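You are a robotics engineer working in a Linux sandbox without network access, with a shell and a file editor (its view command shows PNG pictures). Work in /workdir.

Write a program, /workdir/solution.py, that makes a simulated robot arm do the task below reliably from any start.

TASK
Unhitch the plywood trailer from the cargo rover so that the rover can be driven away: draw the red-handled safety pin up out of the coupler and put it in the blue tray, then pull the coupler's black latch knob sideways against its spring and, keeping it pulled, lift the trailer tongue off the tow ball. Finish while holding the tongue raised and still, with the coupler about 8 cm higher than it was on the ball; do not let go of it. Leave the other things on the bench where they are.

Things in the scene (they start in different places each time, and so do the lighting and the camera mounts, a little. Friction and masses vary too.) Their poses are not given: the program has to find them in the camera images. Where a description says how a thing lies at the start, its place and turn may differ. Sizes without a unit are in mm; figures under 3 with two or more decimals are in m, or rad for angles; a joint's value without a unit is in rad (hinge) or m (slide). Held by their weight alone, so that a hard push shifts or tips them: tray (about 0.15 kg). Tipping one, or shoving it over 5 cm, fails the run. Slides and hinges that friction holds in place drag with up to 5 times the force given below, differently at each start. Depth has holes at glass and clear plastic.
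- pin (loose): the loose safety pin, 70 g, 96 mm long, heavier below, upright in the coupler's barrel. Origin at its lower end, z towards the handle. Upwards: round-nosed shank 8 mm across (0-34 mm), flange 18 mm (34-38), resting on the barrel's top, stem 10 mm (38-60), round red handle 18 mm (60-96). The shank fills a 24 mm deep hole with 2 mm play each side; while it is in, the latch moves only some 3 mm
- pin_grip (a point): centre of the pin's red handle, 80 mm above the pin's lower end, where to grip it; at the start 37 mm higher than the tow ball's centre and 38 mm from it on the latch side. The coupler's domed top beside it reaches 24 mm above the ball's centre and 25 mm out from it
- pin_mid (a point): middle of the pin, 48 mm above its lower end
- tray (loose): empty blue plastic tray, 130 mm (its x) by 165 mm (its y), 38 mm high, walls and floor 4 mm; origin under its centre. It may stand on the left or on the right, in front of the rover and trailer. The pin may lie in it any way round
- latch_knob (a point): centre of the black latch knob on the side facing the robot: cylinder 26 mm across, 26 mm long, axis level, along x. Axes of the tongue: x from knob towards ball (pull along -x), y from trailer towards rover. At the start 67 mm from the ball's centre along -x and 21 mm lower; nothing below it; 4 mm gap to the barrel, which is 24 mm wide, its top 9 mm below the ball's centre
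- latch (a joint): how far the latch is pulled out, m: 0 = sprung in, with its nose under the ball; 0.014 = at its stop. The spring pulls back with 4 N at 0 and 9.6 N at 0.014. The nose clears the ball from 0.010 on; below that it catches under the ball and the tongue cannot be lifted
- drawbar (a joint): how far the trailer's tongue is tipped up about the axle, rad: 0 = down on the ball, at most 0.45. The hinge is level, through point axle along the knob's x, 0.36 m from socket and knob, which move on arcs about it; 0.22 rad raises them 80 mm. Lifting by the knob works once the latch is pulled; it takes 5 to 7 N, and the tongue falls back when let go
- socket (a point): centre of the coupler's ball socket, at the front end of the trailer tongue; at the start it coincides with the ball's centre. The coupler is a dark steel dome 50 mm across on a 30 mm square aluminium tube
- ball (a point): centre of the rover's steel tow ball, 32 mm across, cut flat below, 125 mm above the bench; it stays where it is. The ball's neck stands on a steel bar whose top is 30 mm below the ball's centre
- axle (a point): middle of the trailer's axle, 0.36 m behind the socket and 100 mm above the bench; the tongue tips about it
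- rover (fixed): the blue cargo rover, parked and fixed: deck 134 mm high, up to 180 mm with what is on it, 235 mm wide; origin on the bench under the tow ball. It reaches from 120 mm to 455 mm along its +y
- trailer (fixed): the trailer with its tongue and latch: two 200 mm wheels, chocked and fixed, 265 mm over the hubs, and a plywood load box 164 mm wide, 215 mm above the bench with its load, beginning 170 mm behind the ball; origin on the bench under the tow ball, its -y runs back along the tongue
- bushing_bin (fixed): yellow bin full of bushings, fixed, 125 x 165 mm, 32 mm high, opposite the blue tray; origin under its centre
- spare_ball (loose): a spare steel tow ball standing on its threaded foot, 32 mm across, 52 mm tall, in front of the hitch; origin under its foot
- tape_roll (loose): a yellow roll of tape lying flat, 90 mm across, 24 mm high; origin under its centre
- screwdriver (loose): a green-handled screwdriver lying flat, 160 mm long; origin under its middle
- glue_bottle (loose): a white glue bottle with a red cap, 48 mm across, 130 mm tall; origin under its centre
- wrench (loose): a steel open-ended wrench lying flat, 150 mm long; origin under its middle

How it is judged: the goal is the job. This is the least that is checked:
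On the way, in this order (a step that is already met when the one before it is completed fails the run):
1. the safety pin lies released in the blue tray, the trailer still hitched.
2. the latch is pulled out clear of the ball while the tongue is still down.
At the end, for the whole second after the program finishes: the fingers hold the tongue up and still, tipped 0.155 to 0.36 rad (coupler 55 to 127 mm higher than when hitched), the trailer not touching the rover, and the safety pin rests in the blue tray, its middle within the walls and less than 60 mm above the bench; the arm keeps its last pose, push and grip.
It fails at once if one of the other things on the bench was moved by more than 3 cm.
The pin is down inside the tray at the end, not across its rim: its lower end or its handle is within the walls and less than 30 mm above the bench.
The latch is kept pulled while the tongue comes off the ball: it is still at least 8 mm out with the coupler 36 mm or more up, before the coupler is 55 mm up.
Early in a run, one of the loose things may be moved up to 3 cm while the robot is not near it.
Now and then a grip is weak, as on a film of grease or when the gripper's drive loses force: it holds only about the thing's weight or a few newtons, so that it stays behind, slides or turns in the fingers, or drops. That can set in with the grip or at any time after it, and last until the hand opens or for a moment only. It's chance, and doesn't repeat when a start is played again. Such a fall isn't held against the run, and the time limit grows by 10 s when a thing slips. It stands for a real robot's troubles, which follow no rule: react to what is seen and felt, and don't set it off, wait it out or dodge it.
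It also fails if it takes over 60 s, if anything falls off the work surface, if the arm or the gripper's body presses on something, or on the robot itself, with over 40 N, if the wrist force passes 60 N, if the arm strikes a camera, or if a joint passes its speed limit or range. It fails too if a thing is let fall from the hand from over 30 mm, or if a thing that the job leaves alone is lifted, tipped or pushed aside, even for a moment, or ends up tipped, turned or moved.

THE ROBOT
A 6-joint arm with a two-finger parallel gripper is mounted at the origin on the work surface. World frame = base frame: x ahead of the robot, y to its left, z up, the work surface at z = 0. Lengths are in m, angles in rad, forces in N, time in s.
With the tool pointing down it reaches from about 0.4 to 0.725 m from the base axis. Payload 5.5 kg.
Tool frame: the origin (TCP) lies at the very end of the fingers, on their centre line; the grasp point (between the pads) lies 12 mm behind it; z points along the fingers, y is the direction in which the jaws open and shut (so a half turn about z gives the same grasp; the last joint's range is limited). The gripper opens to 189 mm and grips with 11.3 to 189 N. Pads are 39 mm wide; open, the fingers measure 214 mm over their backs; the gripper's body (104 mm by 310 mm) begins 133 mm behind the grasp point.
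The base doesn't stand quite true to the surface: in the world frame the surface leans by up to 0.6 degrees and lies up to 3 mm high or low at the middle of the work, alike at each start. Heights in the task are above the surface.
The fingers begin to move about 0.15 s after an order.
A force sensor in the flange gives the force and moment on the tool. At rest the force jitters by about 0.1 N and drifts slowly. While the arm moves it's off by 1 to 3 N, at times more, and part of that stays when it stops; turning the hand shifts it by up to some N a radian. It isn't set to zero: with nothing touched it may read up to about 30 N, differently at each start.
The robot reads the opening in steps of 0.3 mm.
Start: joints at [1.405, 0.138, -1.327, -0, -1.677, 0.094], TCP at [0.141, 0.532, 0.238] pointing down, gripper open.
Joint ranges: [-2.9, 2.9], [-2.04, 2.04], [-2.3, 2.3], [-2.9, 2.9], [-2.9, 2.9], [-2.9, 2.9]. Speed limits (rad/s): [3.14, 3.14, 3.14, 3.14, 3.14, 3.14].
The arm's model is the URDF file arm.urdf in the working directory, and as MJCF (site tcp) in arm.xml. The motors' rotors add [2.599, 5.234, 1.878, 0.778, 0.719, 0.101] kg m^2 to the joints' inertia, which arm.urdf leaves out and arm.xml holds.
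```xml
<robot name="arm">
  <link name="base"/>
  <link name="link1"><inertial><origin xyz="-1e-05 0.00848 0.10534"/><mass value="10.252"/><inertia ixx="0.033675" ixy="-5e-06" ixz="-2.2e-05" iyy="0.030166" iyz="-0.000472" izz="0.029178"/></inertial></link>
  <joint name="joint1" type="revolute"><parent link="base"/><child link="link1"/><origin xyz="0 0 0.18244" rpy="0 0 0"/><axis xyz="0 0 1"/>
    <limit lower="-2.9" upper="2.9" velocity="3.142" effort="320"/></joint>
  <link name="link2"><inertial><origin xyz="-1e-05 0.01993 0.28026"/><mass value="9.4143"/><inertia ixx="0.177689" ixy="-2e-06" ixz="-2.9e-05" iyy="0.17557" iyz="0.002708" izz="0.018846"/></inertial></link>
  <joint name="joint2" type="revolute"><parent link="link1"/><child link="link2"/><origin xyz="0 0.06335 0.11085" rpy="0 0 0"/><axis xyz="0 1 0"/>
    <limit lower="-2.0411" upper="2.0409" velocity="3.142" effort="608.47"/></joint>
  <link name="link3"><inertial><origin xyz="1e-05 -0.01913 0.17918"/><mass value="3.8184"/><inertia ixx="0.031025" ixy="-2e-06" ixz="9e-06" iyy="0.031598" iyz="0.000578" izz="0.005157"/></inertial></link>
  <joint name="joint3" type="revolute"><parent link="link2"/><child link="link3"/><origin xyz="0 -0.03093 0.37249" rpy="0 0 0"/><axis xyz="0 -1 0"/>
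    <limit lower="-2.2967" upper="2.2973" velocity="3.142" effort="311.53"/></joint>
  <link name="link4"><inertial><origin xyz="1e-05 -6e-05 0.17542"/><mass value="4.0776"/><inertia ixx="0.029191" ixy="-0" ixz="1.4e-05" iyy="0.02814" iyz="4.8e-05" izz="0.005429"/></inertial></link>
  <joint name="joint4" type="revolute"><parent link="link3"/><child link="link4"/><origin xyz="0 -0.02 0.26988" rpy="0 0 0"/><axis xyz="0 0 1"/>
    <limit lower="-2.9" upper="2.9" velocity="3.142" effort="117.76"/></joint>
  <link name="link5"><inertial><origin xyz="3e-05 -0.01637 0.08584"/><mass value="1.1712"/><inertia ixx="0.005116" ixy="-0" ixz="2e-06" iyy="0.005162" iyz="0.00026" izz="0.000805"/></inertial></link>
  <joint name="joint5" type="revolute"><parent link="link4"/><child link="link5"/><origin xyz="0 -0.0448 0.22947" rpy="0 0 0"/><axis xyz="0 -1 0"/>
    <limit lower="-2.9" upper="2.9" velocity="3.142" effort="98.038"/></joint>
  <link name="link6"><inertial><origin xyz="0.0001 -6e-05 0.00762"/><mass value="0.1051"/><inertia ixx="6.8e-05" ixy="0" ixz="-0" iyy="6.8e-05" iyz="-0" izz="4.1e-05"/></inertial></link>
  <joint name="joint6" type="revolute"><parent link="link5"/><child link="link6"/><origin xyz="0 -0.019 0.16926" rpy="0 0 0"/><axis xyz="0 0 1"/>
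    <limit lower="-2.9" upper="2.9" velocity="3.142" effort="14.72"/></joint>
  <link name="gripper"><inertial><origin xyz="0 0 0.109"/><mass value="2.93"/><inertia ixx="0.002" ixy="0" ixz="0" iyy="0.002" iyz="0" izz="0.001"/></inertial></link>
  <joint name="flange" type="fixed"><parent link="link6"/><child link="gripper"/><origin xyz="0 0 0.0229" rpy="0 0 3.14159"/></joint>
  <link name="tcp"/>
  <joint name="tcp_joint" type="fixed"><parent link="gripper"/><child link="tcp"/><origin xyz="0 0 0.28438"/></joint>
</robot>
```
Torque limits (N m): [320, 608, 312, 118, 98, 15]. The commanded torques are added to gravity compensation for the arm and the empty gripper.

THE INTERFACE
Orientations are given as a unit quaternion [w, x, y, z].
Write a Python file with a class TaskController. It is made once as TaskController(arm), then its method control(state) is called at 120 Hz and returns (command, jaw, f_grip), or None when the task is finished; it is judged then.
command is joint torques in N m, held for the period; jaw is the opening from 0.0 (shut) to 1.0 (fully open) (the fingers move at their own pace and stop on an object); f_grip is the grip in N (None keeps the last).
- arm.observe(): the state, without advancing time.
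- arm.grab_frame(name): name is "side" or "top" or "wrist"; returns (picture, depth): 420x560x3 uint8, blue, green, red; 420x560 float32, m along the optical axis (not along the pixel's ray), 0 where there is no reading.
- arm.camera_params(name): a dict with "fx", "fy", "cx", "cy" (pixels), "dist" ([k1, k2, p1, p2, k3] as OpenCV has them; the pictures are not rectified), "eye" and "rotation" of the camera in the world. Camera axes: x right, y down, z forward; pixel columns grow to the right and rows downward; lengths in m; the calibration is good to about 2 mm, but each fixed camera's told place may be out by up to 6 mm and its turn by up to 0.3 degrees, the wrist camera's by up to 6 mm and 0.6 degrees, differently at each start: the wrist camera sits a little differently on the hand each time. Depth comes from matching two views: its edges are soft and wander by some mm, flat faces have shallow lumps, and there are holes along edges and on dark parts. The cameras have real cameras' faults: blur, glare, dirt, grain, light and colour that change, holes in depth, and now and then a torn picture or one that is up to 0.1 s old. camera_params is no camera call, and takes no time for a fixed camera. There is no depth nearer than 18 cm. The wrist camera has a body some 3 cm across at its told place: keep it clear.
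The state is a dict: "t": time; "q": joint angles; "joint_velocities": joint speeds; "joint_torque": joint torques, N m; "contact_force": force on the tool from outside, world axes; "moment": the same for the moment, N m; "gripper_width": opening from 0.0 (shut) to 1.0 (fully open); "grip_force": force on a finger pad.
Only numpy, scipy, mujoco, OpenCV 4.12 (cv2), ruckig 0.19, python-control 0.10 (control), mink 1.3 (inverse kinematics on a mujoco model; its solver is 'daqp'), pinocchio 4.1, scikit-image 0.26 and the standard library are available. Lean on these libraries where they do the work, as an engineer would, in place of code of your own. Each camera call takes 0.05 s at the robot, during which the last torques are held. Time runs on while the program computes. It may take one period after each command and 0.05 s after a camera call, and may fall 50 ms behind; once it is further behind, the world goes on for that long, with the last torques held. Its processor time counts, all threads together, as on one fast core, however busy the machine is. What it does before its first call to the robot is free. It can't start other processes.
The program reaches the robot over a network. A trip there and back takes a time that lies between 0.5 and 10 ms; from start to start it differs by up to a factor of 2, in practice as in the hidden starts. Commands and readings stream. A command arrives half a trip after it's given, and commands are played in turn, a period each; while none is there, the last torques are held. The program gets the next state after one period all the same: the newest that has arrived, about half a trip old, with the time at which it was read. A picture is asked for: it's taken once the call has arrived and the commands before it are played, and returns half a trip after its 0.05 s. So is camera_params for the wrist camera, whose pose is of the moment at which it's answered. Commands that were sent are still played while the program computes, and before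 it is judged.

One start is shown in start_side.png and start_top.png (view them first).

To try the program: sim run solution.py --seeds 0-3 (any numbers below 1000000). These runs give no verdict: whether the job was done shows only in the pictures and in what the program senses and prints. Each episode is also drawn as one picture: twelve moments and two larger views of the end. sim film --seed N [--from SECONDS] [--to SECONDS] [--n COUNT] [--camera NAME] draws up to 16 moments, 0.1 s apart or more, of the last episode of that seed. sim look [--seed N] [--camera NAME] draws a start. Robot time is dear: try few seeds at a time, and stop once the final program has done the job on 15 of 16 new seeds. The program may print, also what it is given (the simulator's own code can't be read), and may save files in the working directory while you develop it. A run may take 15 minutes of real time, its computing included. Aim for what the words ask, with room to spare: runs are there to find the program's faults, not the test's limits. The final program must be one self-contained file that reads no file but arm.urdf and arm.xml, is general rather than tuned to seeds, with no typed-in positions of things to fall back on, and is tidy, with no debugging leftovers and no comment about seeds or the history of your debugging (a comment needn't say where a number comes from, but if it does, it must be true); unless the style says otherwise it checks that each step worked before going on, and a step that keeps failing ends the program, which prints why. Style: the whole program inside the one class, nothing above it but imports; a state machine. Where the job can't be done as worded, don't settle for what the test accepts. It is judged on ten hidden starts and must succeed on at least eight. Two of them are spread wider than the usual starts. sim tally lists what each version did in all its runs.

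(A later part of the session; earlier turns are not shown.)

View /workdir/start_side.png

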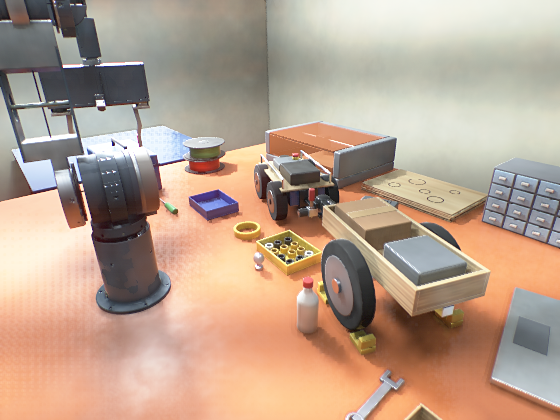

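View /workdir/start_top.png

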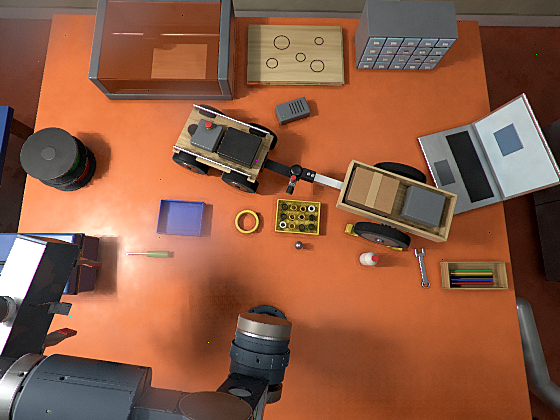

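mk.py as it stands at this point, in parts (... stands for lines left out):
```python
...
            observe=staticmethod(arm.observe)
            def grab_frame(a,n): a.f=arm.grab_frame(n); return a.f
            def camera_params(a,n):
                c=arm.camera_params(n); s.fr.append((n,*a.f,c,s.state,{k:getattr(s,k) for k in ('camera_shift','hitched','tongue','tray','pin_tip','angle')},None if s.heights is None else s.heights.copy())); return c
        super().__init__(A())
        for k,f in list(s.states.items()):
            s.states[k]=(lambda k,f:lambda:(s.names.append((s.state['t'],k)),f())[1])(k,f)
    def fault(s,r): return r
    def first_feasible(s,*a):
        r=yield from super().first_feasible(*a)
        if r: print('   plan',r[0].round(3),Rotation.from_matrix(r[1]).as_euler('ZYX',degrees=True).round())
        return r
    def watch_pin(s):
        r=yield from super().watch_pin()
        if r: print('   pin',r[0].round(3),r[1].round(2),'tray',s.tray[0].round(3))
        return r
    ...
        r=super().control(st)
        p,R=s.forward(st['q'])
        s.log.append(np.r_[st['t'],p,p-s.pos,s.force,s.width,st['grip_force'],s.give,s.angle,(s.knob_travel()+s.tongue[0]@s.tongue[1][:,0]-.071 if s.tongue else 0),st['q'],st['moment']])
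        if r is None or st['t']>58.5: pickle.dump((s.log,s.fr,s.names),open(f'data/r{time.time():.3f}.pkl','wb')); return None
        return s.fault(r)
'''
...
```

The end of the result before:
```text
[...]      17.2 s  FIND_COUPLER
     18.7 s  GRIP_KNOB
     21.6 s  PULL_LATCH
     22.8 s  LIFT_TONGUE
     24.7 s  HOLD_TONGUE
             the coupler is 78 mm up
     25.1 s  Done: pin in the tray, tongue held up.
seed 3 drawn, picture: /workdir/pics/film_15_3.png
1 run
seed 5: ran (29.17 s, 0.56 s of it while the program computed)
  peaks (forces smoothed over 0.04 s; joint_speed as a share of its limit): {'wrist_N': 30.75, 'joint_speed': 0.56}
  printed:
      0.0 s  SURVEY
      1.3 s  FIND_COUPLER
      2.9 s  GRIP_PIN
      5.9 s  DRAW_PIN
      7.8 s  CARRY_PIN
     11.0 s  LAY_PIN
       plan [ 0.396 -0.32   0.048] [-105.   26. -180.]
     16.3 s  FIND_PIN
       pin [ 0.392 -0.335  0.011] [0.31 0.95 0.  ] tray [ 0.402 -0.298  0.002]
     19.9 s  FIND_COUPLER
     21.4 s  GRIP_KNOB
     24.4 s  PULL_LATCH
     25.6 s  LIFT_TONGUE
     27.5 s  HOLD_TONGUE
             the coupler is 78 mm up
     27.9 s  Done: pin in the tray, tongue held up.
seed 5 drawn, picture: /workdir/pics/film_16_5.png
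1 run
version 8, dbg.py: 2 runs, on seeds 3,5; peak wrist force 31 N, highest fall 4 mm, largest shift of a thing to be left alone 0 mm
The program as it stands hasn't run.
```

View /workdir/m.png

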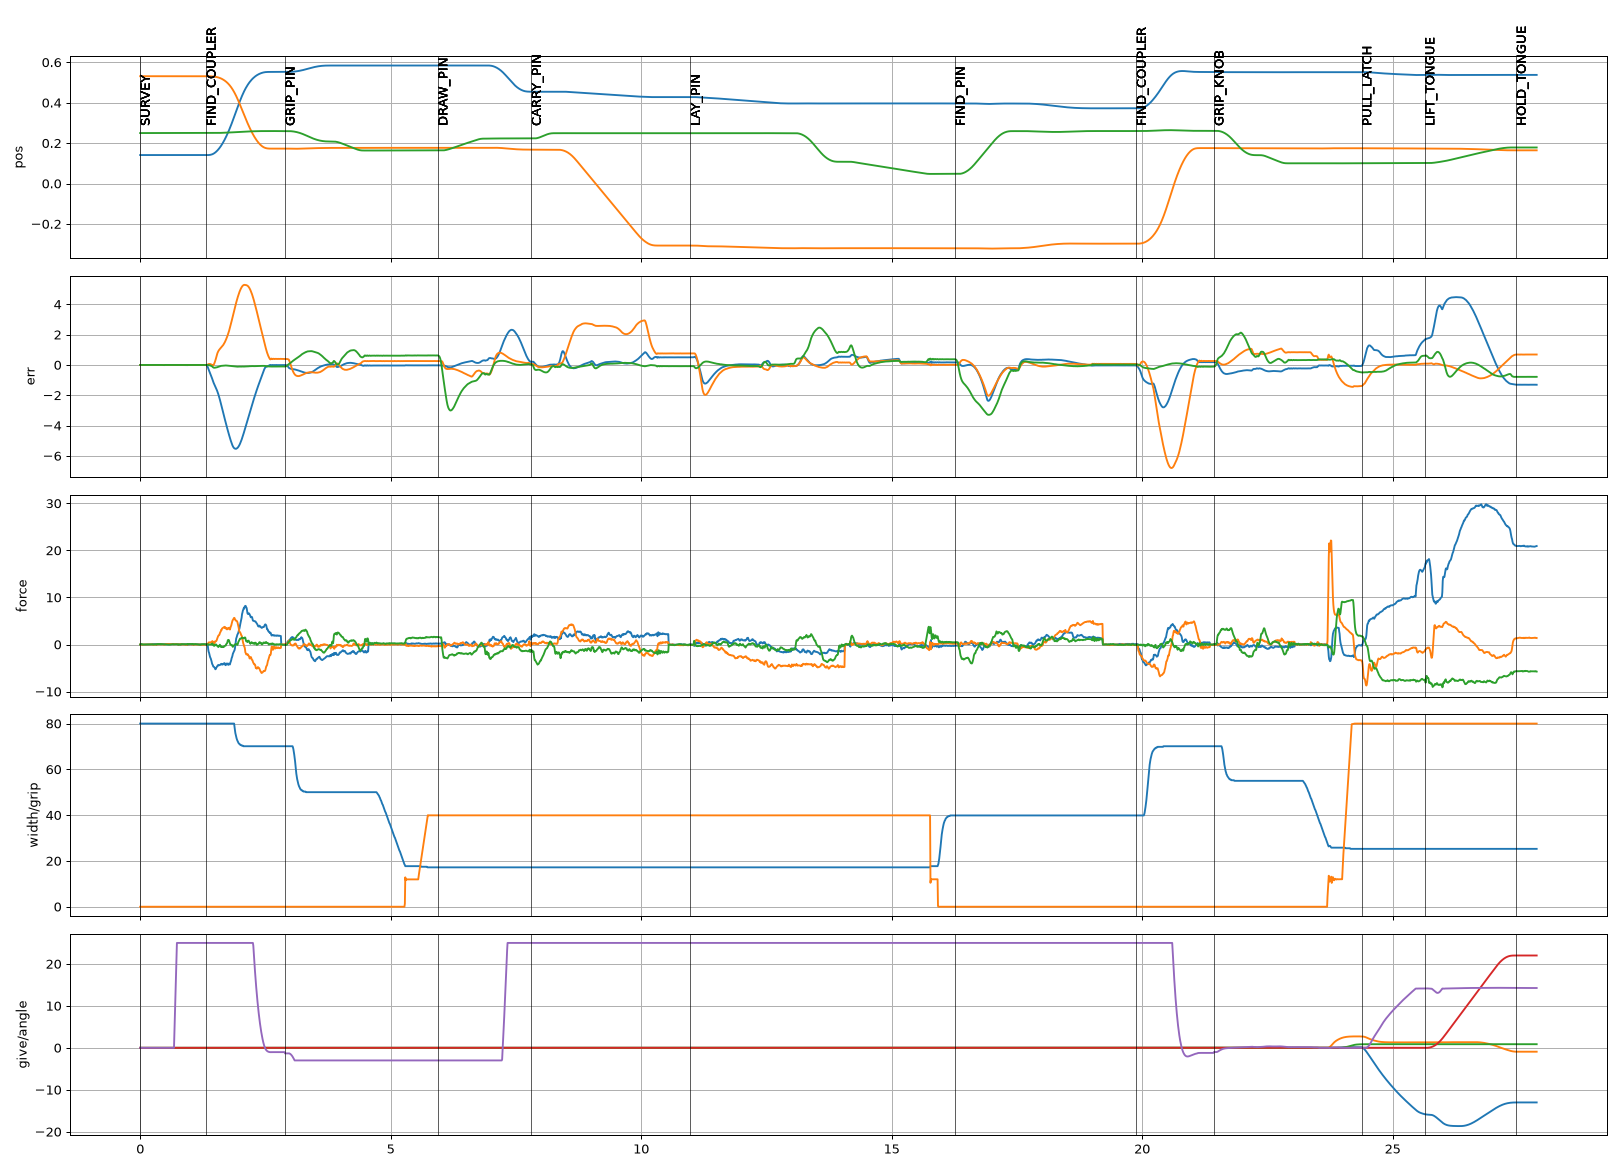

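```bash
cd /workdir; python - <<'E'
from ed import *
rep("""        return self.inverse_dynamics(q, speed, accel) - gravity + friction
""","""        torque = self.inverse_dynamics(q, speed, accel) - gravity + friction
        jacobian = np.zeros((3, 6))
        mujoco.mj_jacSite(self.model, self.data, jacobian, None, 0)
        return torque - self.load @ jacobian
""")
rep("""        self.integral = np.zeros(6)
""","""        self.integral = np.zeros(6)
        self.load = np.zeros(3)              # force on the hand that the servo braces against
""")
rep("""        force = self.force @ self.tipped(self.tongue, self.angle)[1]
        excess""","""        _, axes = self.tipped(self.tongue, self.angle)
        force = self.force @ axes
        borne = np.clip(force, [0.0, 0.0, -6.0], [self.PULL_BAND[0], 0.0, 0.0])
        self.load += 0.08 * (axes @ borne - self.load)
        excess""")
rep("""self.TOUCH_FORCE
        yield from self.wait(0.5)""","""self.TOUCH_FORCE
        self.load = np.zeros(3)
        yield from self.wait(0.5)""")
rep("force[0] < 7.0","force[0] < 6.0")
save()
E
cat > fault.sh <<'E'
# state delay  knob_angle seed
cat > f.py <<F
    done=set();until=-1
    def fault(s,r):
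        t0,k=s.names[-1];t=s.state['t']
        if 'p' not in s.done and k=='$1' and t-t0>$2: s.done.add('p');s.until=t+.25;s.w=s.width+.002;print('   INJECT pin',s.pos.round(3))
        if 'k' not in s.done and k=='LIFT_TONGUE' and s.angle>$3: s.done.add('k');s.until=t+.25;s.w=s.width+.002;print('   INJECT knob')
        if $3>1 and k=='GRIP_KNOB' and t-t0>0.05:
            pickle.dump((s.log,s.fr,s.names),open(f'data/r{time.time():.3f}.pkl','wb')); return None
        return (r[0],s.w/.189,r[2]) if t<s.until else r
F
python mk.py f.py; sim run dbg.py --seeds $4; python pl.py -1
E
bash fault.sh CARRY_PIN 0.2 0.13 4
```

View /workdir/m.png

View /workdir/m2.png

```text
seed 4: ran (43.43 s, 0.56 s of it while the program computed)
  peaks (forces smoothed over 0.04 s; joint_speed as a share of its limit): {'wrist_N': 28.88, 'joint_speed': 0.59}
  printed:
      0.0 s  SURVEY
      1.3 s  FIND_COUPLER
      3.0 s  GRIP_PIN
      6.0 s  DRAW_PIN
      7.9 s  CARRY_PIN
       INJECT pin [0.521 0.12  0.219]
             the pin slipped out of the fingers
      8.7 s  FIND_PIN
       pin [0.552 0.175 0.009] [0.98 0.14 0.17] tray [0.402 0.192 0.005]
     10.8 s  PICK_UP_PIN
       plan [0.532 0.172 0.011] [  8.   0. 180.]
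     15.9 s  CARRY_PIN
     18.5 s  LAY_PIN
       plan [0.39  0.239 0.04 ] [-75.  26. 180.]
     23.4 s  FIND_PIN
       pin [0.391 0.232 0.014] [ 0.17 -0.98  0.  ] tray [0.402 0.192 0.005]
     26.7 s  FIND_COUPLER
     28.0 s  GRIP_KNOB
     31.0 s  PULL_LATCH
     32.2 s  LIFT_TONGUE
       INJECT knob
             the knob slipped or caught while lifting
     33.5 s  LOWER_TONGUE
     33.7 s  BACK_OFF
     34.8 s  FIND_COUPLER
     36.3 s  GRIP_KNOB
     39.2 s  PULL_LATCH
     40.4 s  LIFT_TONGUE
     41.7 s  HOLD_TONGUE
             the coupler is 78 mm up
     42.1 s  Done: pin in the tray, tongue held up.
seed 4 drawn, picture: /workdir/pics/film_17_4.png
1 run
```

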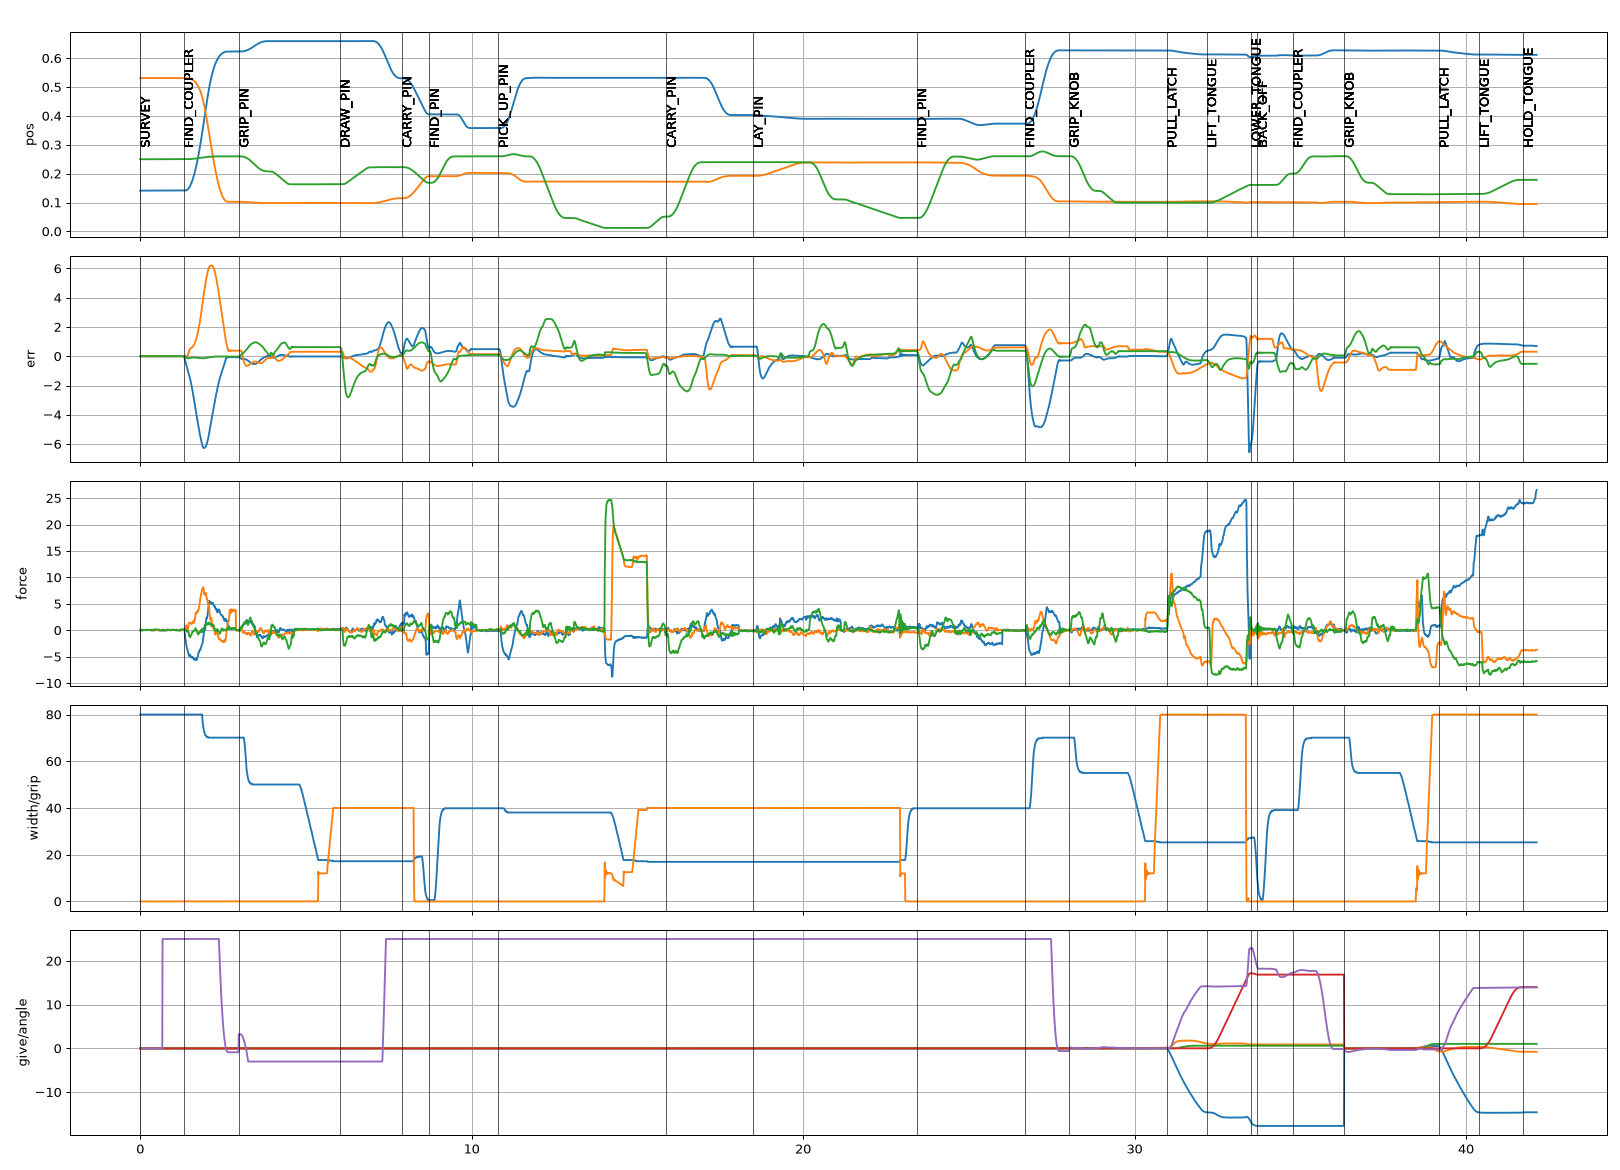

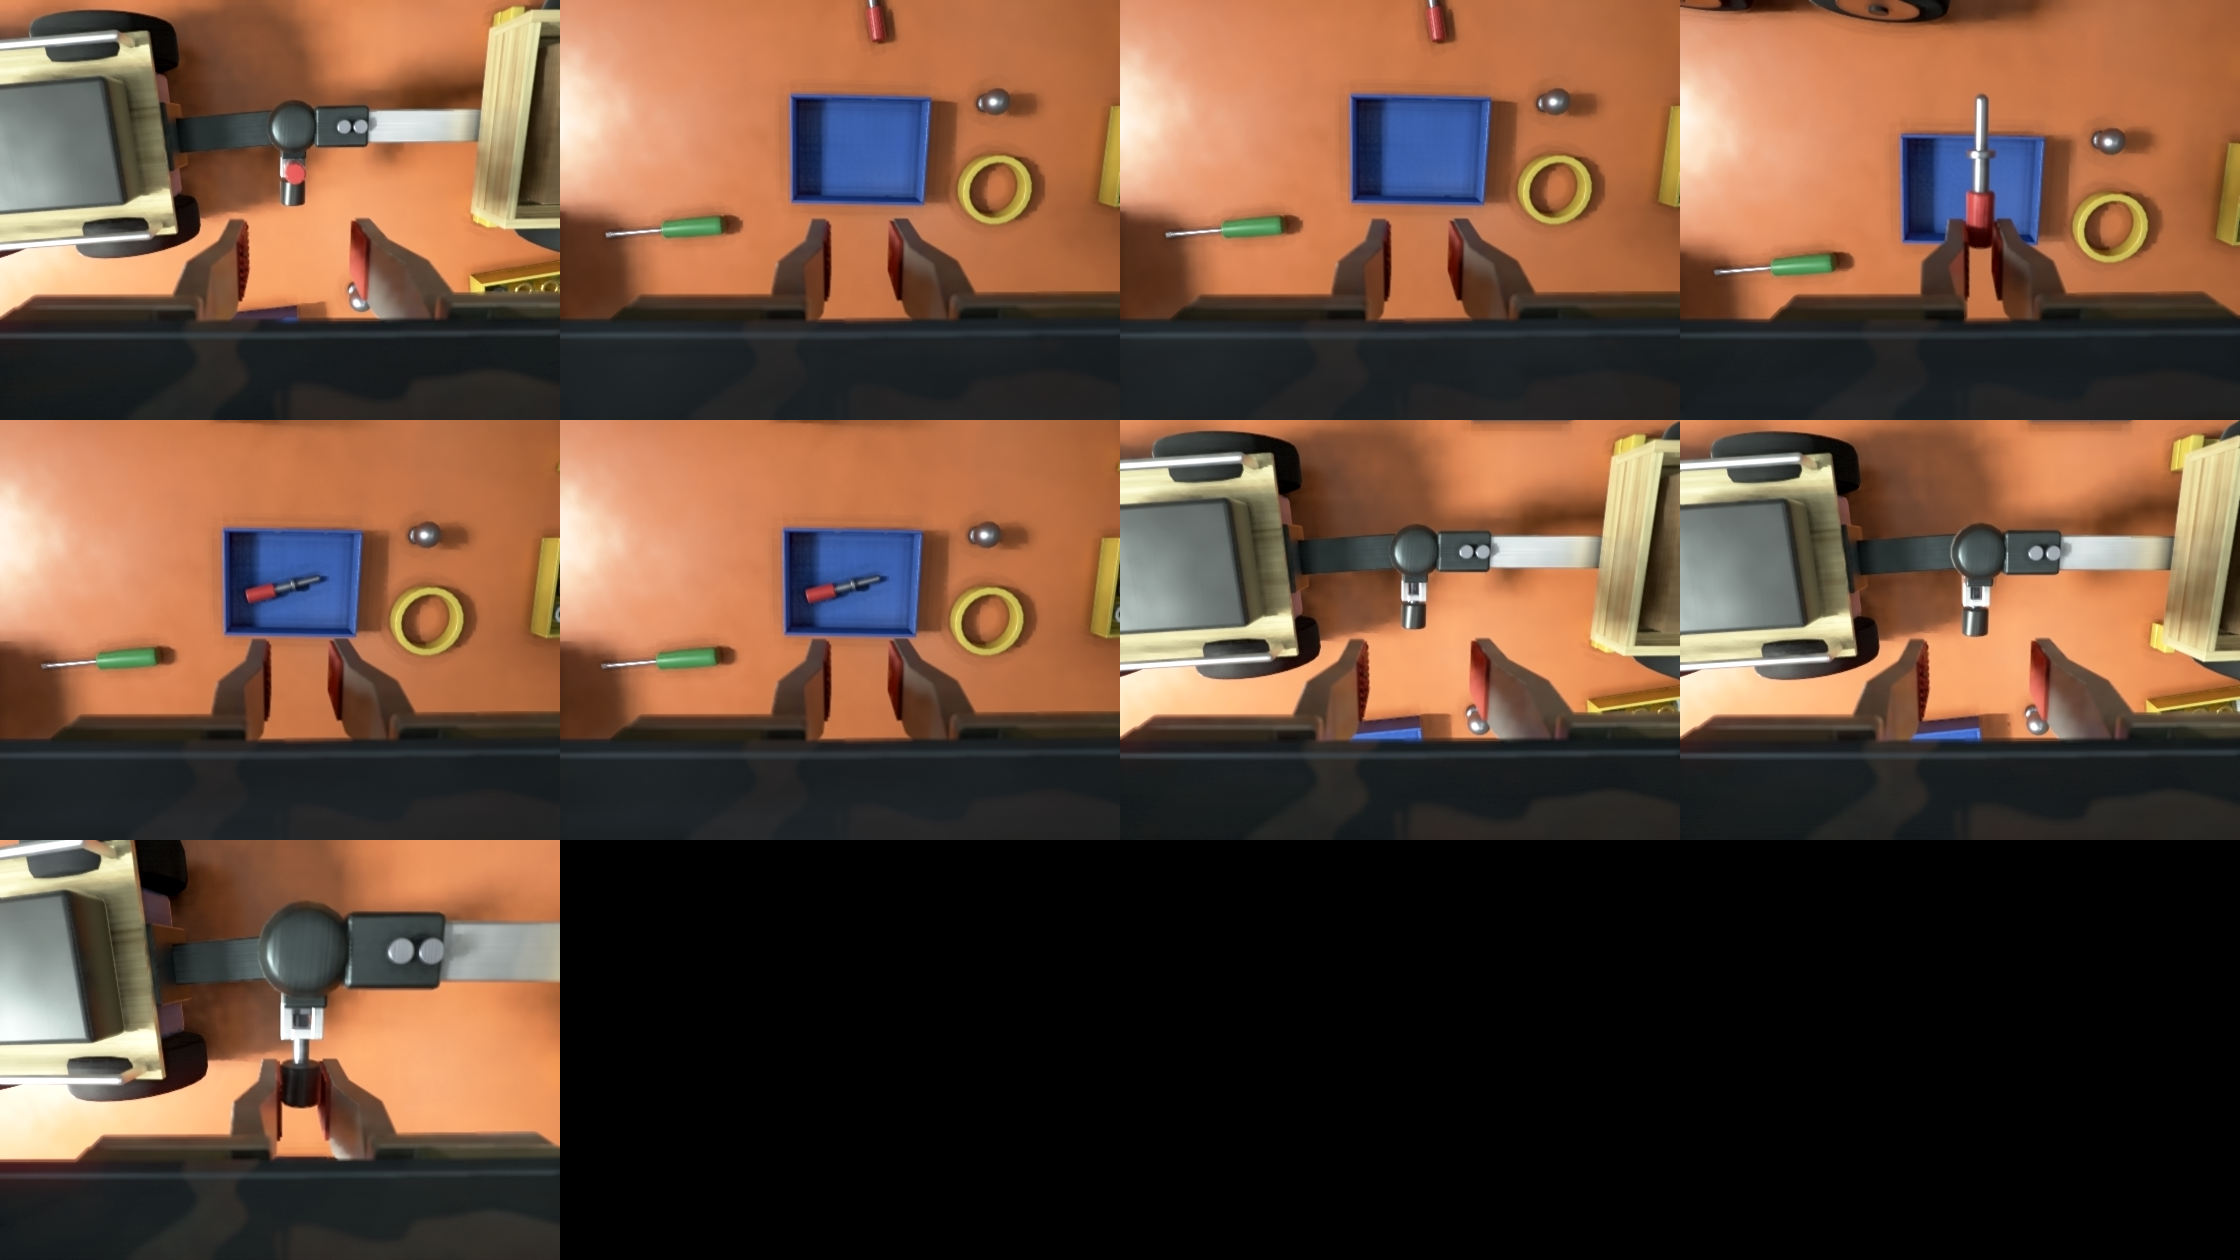

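```bash
cd /workdir; python - <<'E'
from ed import *
rep("""        self.integral += self.KI * self.DT * (error - np.clip(error, -2e-4, 2e-4))
""","""        self.integral += self.DT * (self.KI * (error - np.clip(error, -2e-4, 2e-4)) - self.integral)
""")
rep("PULL_BAND = (17.0, 24.0)","PULL_BAND = (17.0, 22.0)")
rep("        self.pin_tip = None                  # tip of the held pin, hand frame\n","        self.held_pin = None                 # (tip, direction to the tip), hand frame\n")
rep("        self.pin_stowed = False\n","        self.pin_stowed = False\n        self.setbacks = 0\n")
rep("""                trouble, name = setback.args
""","""                trouble, name = setback.args
                self.setbacks += 1
""")
rep("socket + axes @ [-0.07, 0.0, 0.135], axes @ self.hand())","socket + axes @ [-0.07, 0.0, 0.135] + self.sidestep(), axes @ self.hand())")
between("        from_top = ","    def grip_pin",'''        from_handle = (points - socket) @ axes - self.PIN_GRIP - 0.009 * self.UP
        on_handle = (np.abs(from_handle) < [0.014, 0.014, 0.015]).all(axis=1)
        return "GRIP_PIN" if on_handle.sum() > 20 else "FIND_PIN"

''')
rep("        self.pin_tip = rot.T @ axes @ [0.0, 0.0, -0.08]\n","        down = -rot.T @ axes[:, 2]\n        self.held_pin = 0.08 * down, down\n")
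between("    def draw_pin","    def pick_up_pin",'''    def draw_pin(self):
        """Draw the pin straight up and bring it out from between the vehicles."""
        socket, axes = self.hitched
        stopped = yield from self.move(self.pos + 0.068 * axes[:, 2], self.rot, speed=0.1,
                                       until=lambda: np.linalg.norm(self.force) > 18.0 or self.pin_lost())
        if self.pin_lost():
            raise self.Setback("the pin stayed behind", "BACK_OFF")
        if stopped:
            yield from self.move(socket + axes @ self.PIN_GRIP, self.rot, speed=0.04,
                                 until=lambda: self.force[2] > 5.0, guard=False)
            raise self.Setback("the pin snagged in the barrel", "BACK_OFF")
        yield from self.move_with_pin(self.pos - 0.14 * axes[:, 0], axes @ self.hand(tilt=0.1))
        return "CARRY_PIN"

    def carry_pin(self):
        """Carry the pin low to above the tray, and measure the tray where it stands now."""
        centre, _ = self.tray
        way = np.linspace(self.pos, centre, 60)
        swept = [way] + [way + rot @ self.held_pin[0] for rot in (self.rot, self.hand())]
        height = max(self.height_at(np.vstack(swept), reach=0.04).max() + 0.11, 0.16)
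        if height > self.pos[2] + 0.002:
            yield from self.move_with_pin(np.r_[self.pos[:2], height], self.rot)
        yield from self.move_with_pin(np.r_[centre[:2], height] + self.sidestep(), self.hand())
        yield from self.settle()
        tray = yield from self.match_tray(*self.look_from_wrist(), near=centre)
        if tray is None:
            raise self.Setback("the tray is not clear in the picture", "CARRY_PIN")
        self.tray = tray
        return "LAY_PIN"

    def lay_pin(self):
        """Lower the pin, as flat as there is room for, until it touches the floor; let go."""
        pose = yield from self.plan_release()
        if pose is None:
            raise self.Setback("no room for the hand at the tray", "CARRY_PIN")
        pos, rot = pose
        yield from self.move_with_pin(np.r_[pos[:2], self.pos[2]], rot)
        yield from self.move_with_pin(np.r_[pos[:2], self.tray[0][2] + 0.115], rot)
        yield from self.settle(0.1)
        yield from self.touch_down(pos - 0.002 * self.UP, 3.5)
        yield from self.release(0.04)
        return "FIND_PIN"

    def find_pin(self):
        """Look for the loose pin, nearest places first, and see if it lies well in the tray."""
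        self.held_pin, self.opening = None, 0.04
        socket, axes = self.hitched
        places = [self.tray[0], socket - 0.17 * axes[:, 0], socket + 0.03 * axes[:, 0]]
        places.sort(key=lambda place: np.linalg.norm((place - self.pos)[:2]))
        places += [0.4 * self.turn("z", bearing)[:, 0] for bearing in (-0.8, 0.0, 0.8)]
        for place in places:
            pin = yield from self.watch_pin(place)
            if pin is not None and np.linalg.norm((pin[0] - place)[:2]) > 0.08:
                pin = (yield from self.watch_pin(pin[0])) or pin
            if pin is not None:
                break
        else:
            raise self.Setback("the pin is nowhere to be seen", "FIND_COUPLER")
        self.loose_pin = handle, direction = pin
        in_barrel = np.linalg.norm(handle - socket - axes @ self.PIN_GRIP) < 0.015
        centre, axes = self.tray
        marks = (handle + np.outer([0.0, 0.03, 0.07], direction) - centre) @ axes
        inside = (np.abs(marks[:, :2]) < self.TRAY_INSIDE).all(axis=1)
        down = inside & (marks[:, 2] < 0.018)
        self.pin_stowed = inside[1] and (down[0] or down[2])
        return "FIND_COUPLER" if self.pin_stowed or in_barrel else "PICK_UP_PIN"

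''')
between("        yield from self.move(pos, rot, speed=0.04, accel=0.2, until=lambda: self.force[2] > 5.0)","        yield from self.move_with_pin(self.pos + 0.04",'''        if (yield from self.touch_down(pos, 4.0)):
            yield from self.move(self.pos + 0.003 * self.UP, rot, guard=False)
        yield from self.close_on(self.HANDLE_WIDTH, self.PIN_FORCE)
        tip = rot.T @ (handle + self.HANDLE_TO_TIP * direction - self.pos)
        along = rot.T @ direction * [1, 0, 1]
        self.held_pin = tip * [1, 0, 1], along / np.linalg.norm(along)
''')
rep("""    def pin_lost(self):""",'''    def touch_down(self, pos, force):
        """Creep down to pos; True if something was felt on the way."""
        return (yield from self.move(pos, self.rot, speed=0.04, accel=0.2,
                                     until=lambda: self.force[2] > force))

    def pin_lost(self):''')
rep("self.pin_tip, self.opening, self.grip = None","self.held_pin, self.opening, self.grip = None")
rep("if self.pin_tip is not None:","if self.held_pin is not None:")
between("    def hold_tongue","    def lower_tongue",'''    def hold_tongue(self):
        """Come to rest, and see and feel that the tongue is really up in the fingers."""
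        start = self.knob_travel()
        for _ in self.wait(0.4):
            self.follow_knob(self.PULL_BAND)
            if self.knob_trouble(start):
                raise self.Setback("the knob slipped while being held", "LOWER_TONGUE")
            yield
        points, _ = self.look_from_wrist(remember=False)
        yield from self.wait(0.05)
        if self.knob_trouble(start):
            raise self.Setback("the knob slipped while being held", "LOWER_TONGUE")
        socket, axes = self.tipped(self.tongue, self.angle)
        local = (points - socket) @ axes
        _, y, z = local[(np.abs(local - [0.0, -0.06, 0.0]) < [0.008, 0.06, 0.035]).all(axis=1)].T
        if len(z) < 20:
            print("         no depth on the tongue; the knob is felt in the fingers")
            return "DONE"
        top = np.interp(y, [-0.07, -0.066, -0.02, -0.012], [0.015, 0.018, 0.018, 0.023])
        sag = np.median((top - z) * self.ARM / (self.ARM + y))
        rise = socket[2] - sag - self.hitched[0][2]
        print(f"         the coupler is {rise * 1e3:.0f} mm up")
        if abs(rise - self.ARM * self.LIFT_ANGLE) > 0.01:
            raise self.Setback("the knob has slid in the fingers", "LOWER_TONGUE")
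        return "DONE"

''')
rep("    AXLE = np.array([0.0, -0.36, -0.025])","    ARM = 0.36\n    AXLE = np.array([0.0, -ARM, -0.025])")
rep("rise / 0.36","rise / self.ARM"); rep("[0][2]) / 0.36","[0][2]) / self.ARM")
rep("""    def wait(self, seconds):""",'''    def sidestep(self):
        """A small change of viewpoint with every setback, to get clear of glare and dirt."""
        return 0.012 * self.turn("z", 2.4 * self.setbacks)[:, 0] * (self.setbacks > 0)

    def wait(self, seconds):''')
between("            tip = rot @ self.pin_tip","            options.append((cost, pos, rot))",'''            tip, direction = (rot @ vector for vector in self.held_pin)
            butt = tip - self.PIN_LENGTH * direction
            heading = np.r_[direction[:2], 0.0] / max(np.hypot(*direction[:2]), 1e-6)
            room = (self.TRAY_INSIDE - np.abs(heading @ axes)[:2] * self.PIN_LENGTH / 2).min()
            pos = centre + (0.044 * heading - tip if direction[2] < 0 else -0.044 * heading - butt)
            corner = self.TIP * np.cos(tilt) + 0.02 * abs(np.sin(tilt))
            pos[2] = centre[2] + max(0.003 - tip[2], 0.008 - butt[2], corner + 0.004)
            slope = abs(np.arcsin(direction[2]))
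            cost = max(slope, 0.5) + 0.1 * abs(yaw) + 0.1 * abs(tilt) - 8.0 * room
''')
between("        floor = max(handle[2]","    def first_feasible",'''        bench = self.hitched[0][2] - self.BALL_HEIGHT
        bearing = np.arctan2(direction[1], direction[0])
        options = []
        for flip, skew, tilt in product((0.0, np.pi), (0.0, -0.3, 0.3), (0.0, -0.25, 0.25, -0.5, 0.5)):
            yaw = (bearing + flip + skew + np.pi) % (2 * np.pi) - np.pi
            if abs(yaw) > 2.2:
                continue
            rot = self.hand(yaw, tilt)
            for along, lift in product((0.008, 0.025, -0.006, -0.02, 0.042, 0.055), (0.002, 0.005)):
                fingertip = handle + along * direction
                fingertip[2] = max(fingertip[2] - self.HANDLE_WIDTH / 2, bench) + lift + 0.012 * abs(np.sin(tilt))
                cost = 2 * abs(skew) + 2 * abs(tilt) + 15 * abs(along - 0.008) + 60 * lift + 0.05 * abs(yaw)
                options.append((cost, fingertip - self.TIP * rot[:, 2], rot))
        return (yield from self.first_feasible(options, 0.038, bench + 0.004))

''')
between("        knob, tube, load_box","        return socket + axes @ pose",'''        hits = (np.abs(self.tongue_distances(placed(pose, local))) < 0.002).sum(axis=1)
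        if hits[0] < 50 or hits[1:].sum() < 300:
            return None
''')
rep('''to knob, tube, load box, sleeve''','''to load box, knob, tube, sleeve''')
rep('''[outside(np.abs(x + 0.067) - 0.013, np.hypot(y, z + 0.021) - 0.013),
                         box((0, -0.12, 0), (0.015, 0.06, 0.015)),
                         box((0, -0.27, 0.045), (0.082, 0.1, 0.045)),''','''[box((0, -0.27, 0.045), (0.082, 0.1, 0.045)),
                         outside(np.abs(x + 0.067) - 0.013, np.hypot(y, z + 0.021) - 0.013),
                         box((0, -0.12, 0), (0.015, 0.06, 0.015)),''')
between("    def watch_pin","        offsets = points - handle",'''    def watch_pin(self, place):
        """Look down on a place; the pin once it lies still, or None if it is not in view."""
        above = place[:2] - [0.03, 0.0]
        above *= np.clip(np.linalg.norm(above), 0.32, 0.68) / np.linalg.norm(above)
        yield from self.travel(np.r_[above, self.TRAVEL_HEIGHT] + self.sidestep(), self.hand())
        before = None
        for _ in range(8):
            yield from self.settle(0.15)
            points, colours = self.look_from_wrist()
            yield
            pin = self.detect_pin(points, colours)
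            if pin is None:
                return None
            if before is not None and np.linalg.norm(pin[0] - before[0]) < 0.003:
                break
            before = pin
        yield
        if np.linalg.norm((self.tray[0] - place)[:2]) < 0.12:
            self.tray = (yield from self.match_tray(points, colours, near=self.tray[0])) or self.tray
        handle, direction = pin
''')
between("        is_red = raised","        count, labels",'''        in_tray = (np.abs((points - self.tray[0]) @ self.tray[1])[:, :2] < self.TRAY_INSIDE - 0.008).all(axis=1)
        is_red = raised & (red - green > np.where(in_tray, 0.15, 0.28) * red)
        is_red &= (green - blue < 0.25 * (red - green)) & (red > blue + 15)
''')
save()
E
sed -i "s/'pin_tip'/'held_pin'/; s/def watch_pin(s)/def watch_pin(s,p)/; s/super().watch_pin()/super().watch_pin(p)/" mk.py
cat > off2.py <<'E'
from off import *
import sys
o=[]
for fn in sorted(glob.glob('data/r*'))[int(sys.argv[1]):]:
    log,fr,names=pickle.load(open(fn,'rb'));A=Fake(fr[0][4]);T=solution.TaskController(A)
    for f in fr[2:]:
        st=[k for t,k in names if t<=f[4]['t']][-1]
        if st!='FIND_PIN': continue
        A.f['wrist']=(f[1:3],f[3]);T.state=f[4]
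        for k in('camera_shift','hitched','tray'):setattr(T,k,f[5][k])
        P,C=T.look_from_wrist(False);t=time.time();r=T.detect_pin(P,C);t=time.time()-t
        if r is None: print(fn,None);continue
        k=np.linalg.norm(P-r[0],axis=1)<.013;k&=P[:,2]>r[0][2]
        print(fn[-12:],r[0],r[1],k.sum(),np.median(C[k],0),round(t,3))
E
python off2.py 0
bash fault.sh DRAW_PIN 0.55 2 6
```

View /workdir/m2.png

```text
6860.066.pkl [ 0.3948 -0.1499  0.0105] [0.5592 0.829  0.    ] 173 [102.  94. 223.] 0.021
6860.066.pkl [ 0.3949 -0.1498  0.0105] [0.5592 0.829  0.    ] 173 [101.  93. 223.] 0.018
6903.656.pkl [ 0.4036 -0.1438  0.0107] [-0.1045 -0.9945  0.    ] 188 [ 66.  62. 149.] 0.021
6903.656.pkl [ 0.4035 -0.1438  0.0105] [ 0.0349 -0.9994  0.    ] 183 [ 66.  64. 150.] 0.018
6903.891.pkl [0.3822 0.1692 0.0131] [0.0349 0.9994 0.    ] 182 [ 61.   56.  133.5] 0.023
6903.891.pkl [0.3821 0.1691 0.0125] [-0.1045  0.9945  0.    ] 171 [ 61.  55. 132.] 0.02
6957.926.pkl [0.4742 0.2911 0.0125] [-0.7193  0.6947  0.    ] 190 [ 54.  49. 137.] 0.024
6957.926.pkl [0.4743 0.2911 0.0131] [-0.7193  0.6947  0.    ] 207 [ 54.  49. 136.] 0.021
6980.143.pkl [ 0.3918 -0.3345  0.0107] [0.309  0.9511 0.    ] 202 [36. 31. 99.] 0.025
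6980.143.pkl [ 0.3917 -0.3345  0.0106] [0.309  0.9511 0.    ] 199 [36. 31. 99.] 0.019
7052.621.pkl [0.5514 0.1745 0.009 ] [0.9467 0.2714 0.1736] 244 [ 68.  75. 176.] 0.014
7052.621.pkl [0.551  0.1746 0.0089] [0.9903 0.1392 0.    ] 237 [ 66.  74. 173.] 0.014
7052.621.pkl [0.3905 0.2323 0.0134] [ 0.309  -0.9511  0.    ] 183 [ 66.  58. 164.] 0.023
7052.621.pkl [0.3904 0.2322 0.0134] [ 0.309  -0.9511  0.    ] 191 [ 66.  58. 164.] 0.017
seed 6: ran (35.61 s, 0.68 s of it while the program computed)
  peaks (forces smoothed over 0.04 s; joint_speed as a share of its limit): {'wrist_N': 6.46, 'joint_speed': 0.57}
  printed:
      0.0 s  SURVEY
      1.4 s  FIND_COUPLER
      3.1 s  GRIP_PIN
      6.2 s  DRAW_PIN
       INJECT pin [0.626 0.033 0.207]
             the pin slipped out of the fingers
      7.3 s  FIND_PIN
       pin [ 0.448 -0.079  0.03 ] [-0.8   0.58 -0.17] tray [ 0.397 -0.253  0.002]
     13.9 s  PICK_UP_PIN
             the fallen pin lies where the hand cannot get at it
     14.2 s  FIND_PIN
       pin [0.632 0.028 0.164] [ 0.94  0.   -0.34] tray [ 0.397 -0.253  0.002]
     18.1 s  FIND_COUPLER
     19.2 s  GRIP_PIN
     22.2 s  DRAW_PIN
     24.1 s  CARRY_PIN
     26.3 s  LAY_PIN
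       plan [ 0.396 -0.251  0.073] [-30.   0. 180.]
     29.9 s  FIND_PIN
       pin [ 0.435 -0.273  0.01 ] [-0.88  0.47  0.  ] tray [ 0.397 -0.253  0.002]
     32.8 s  FIND_COUPLER
     34.2 s  GRIP_KNOB
seed 6 drawn, picture: /workdir/pics/film_18_6.png
1 run
```

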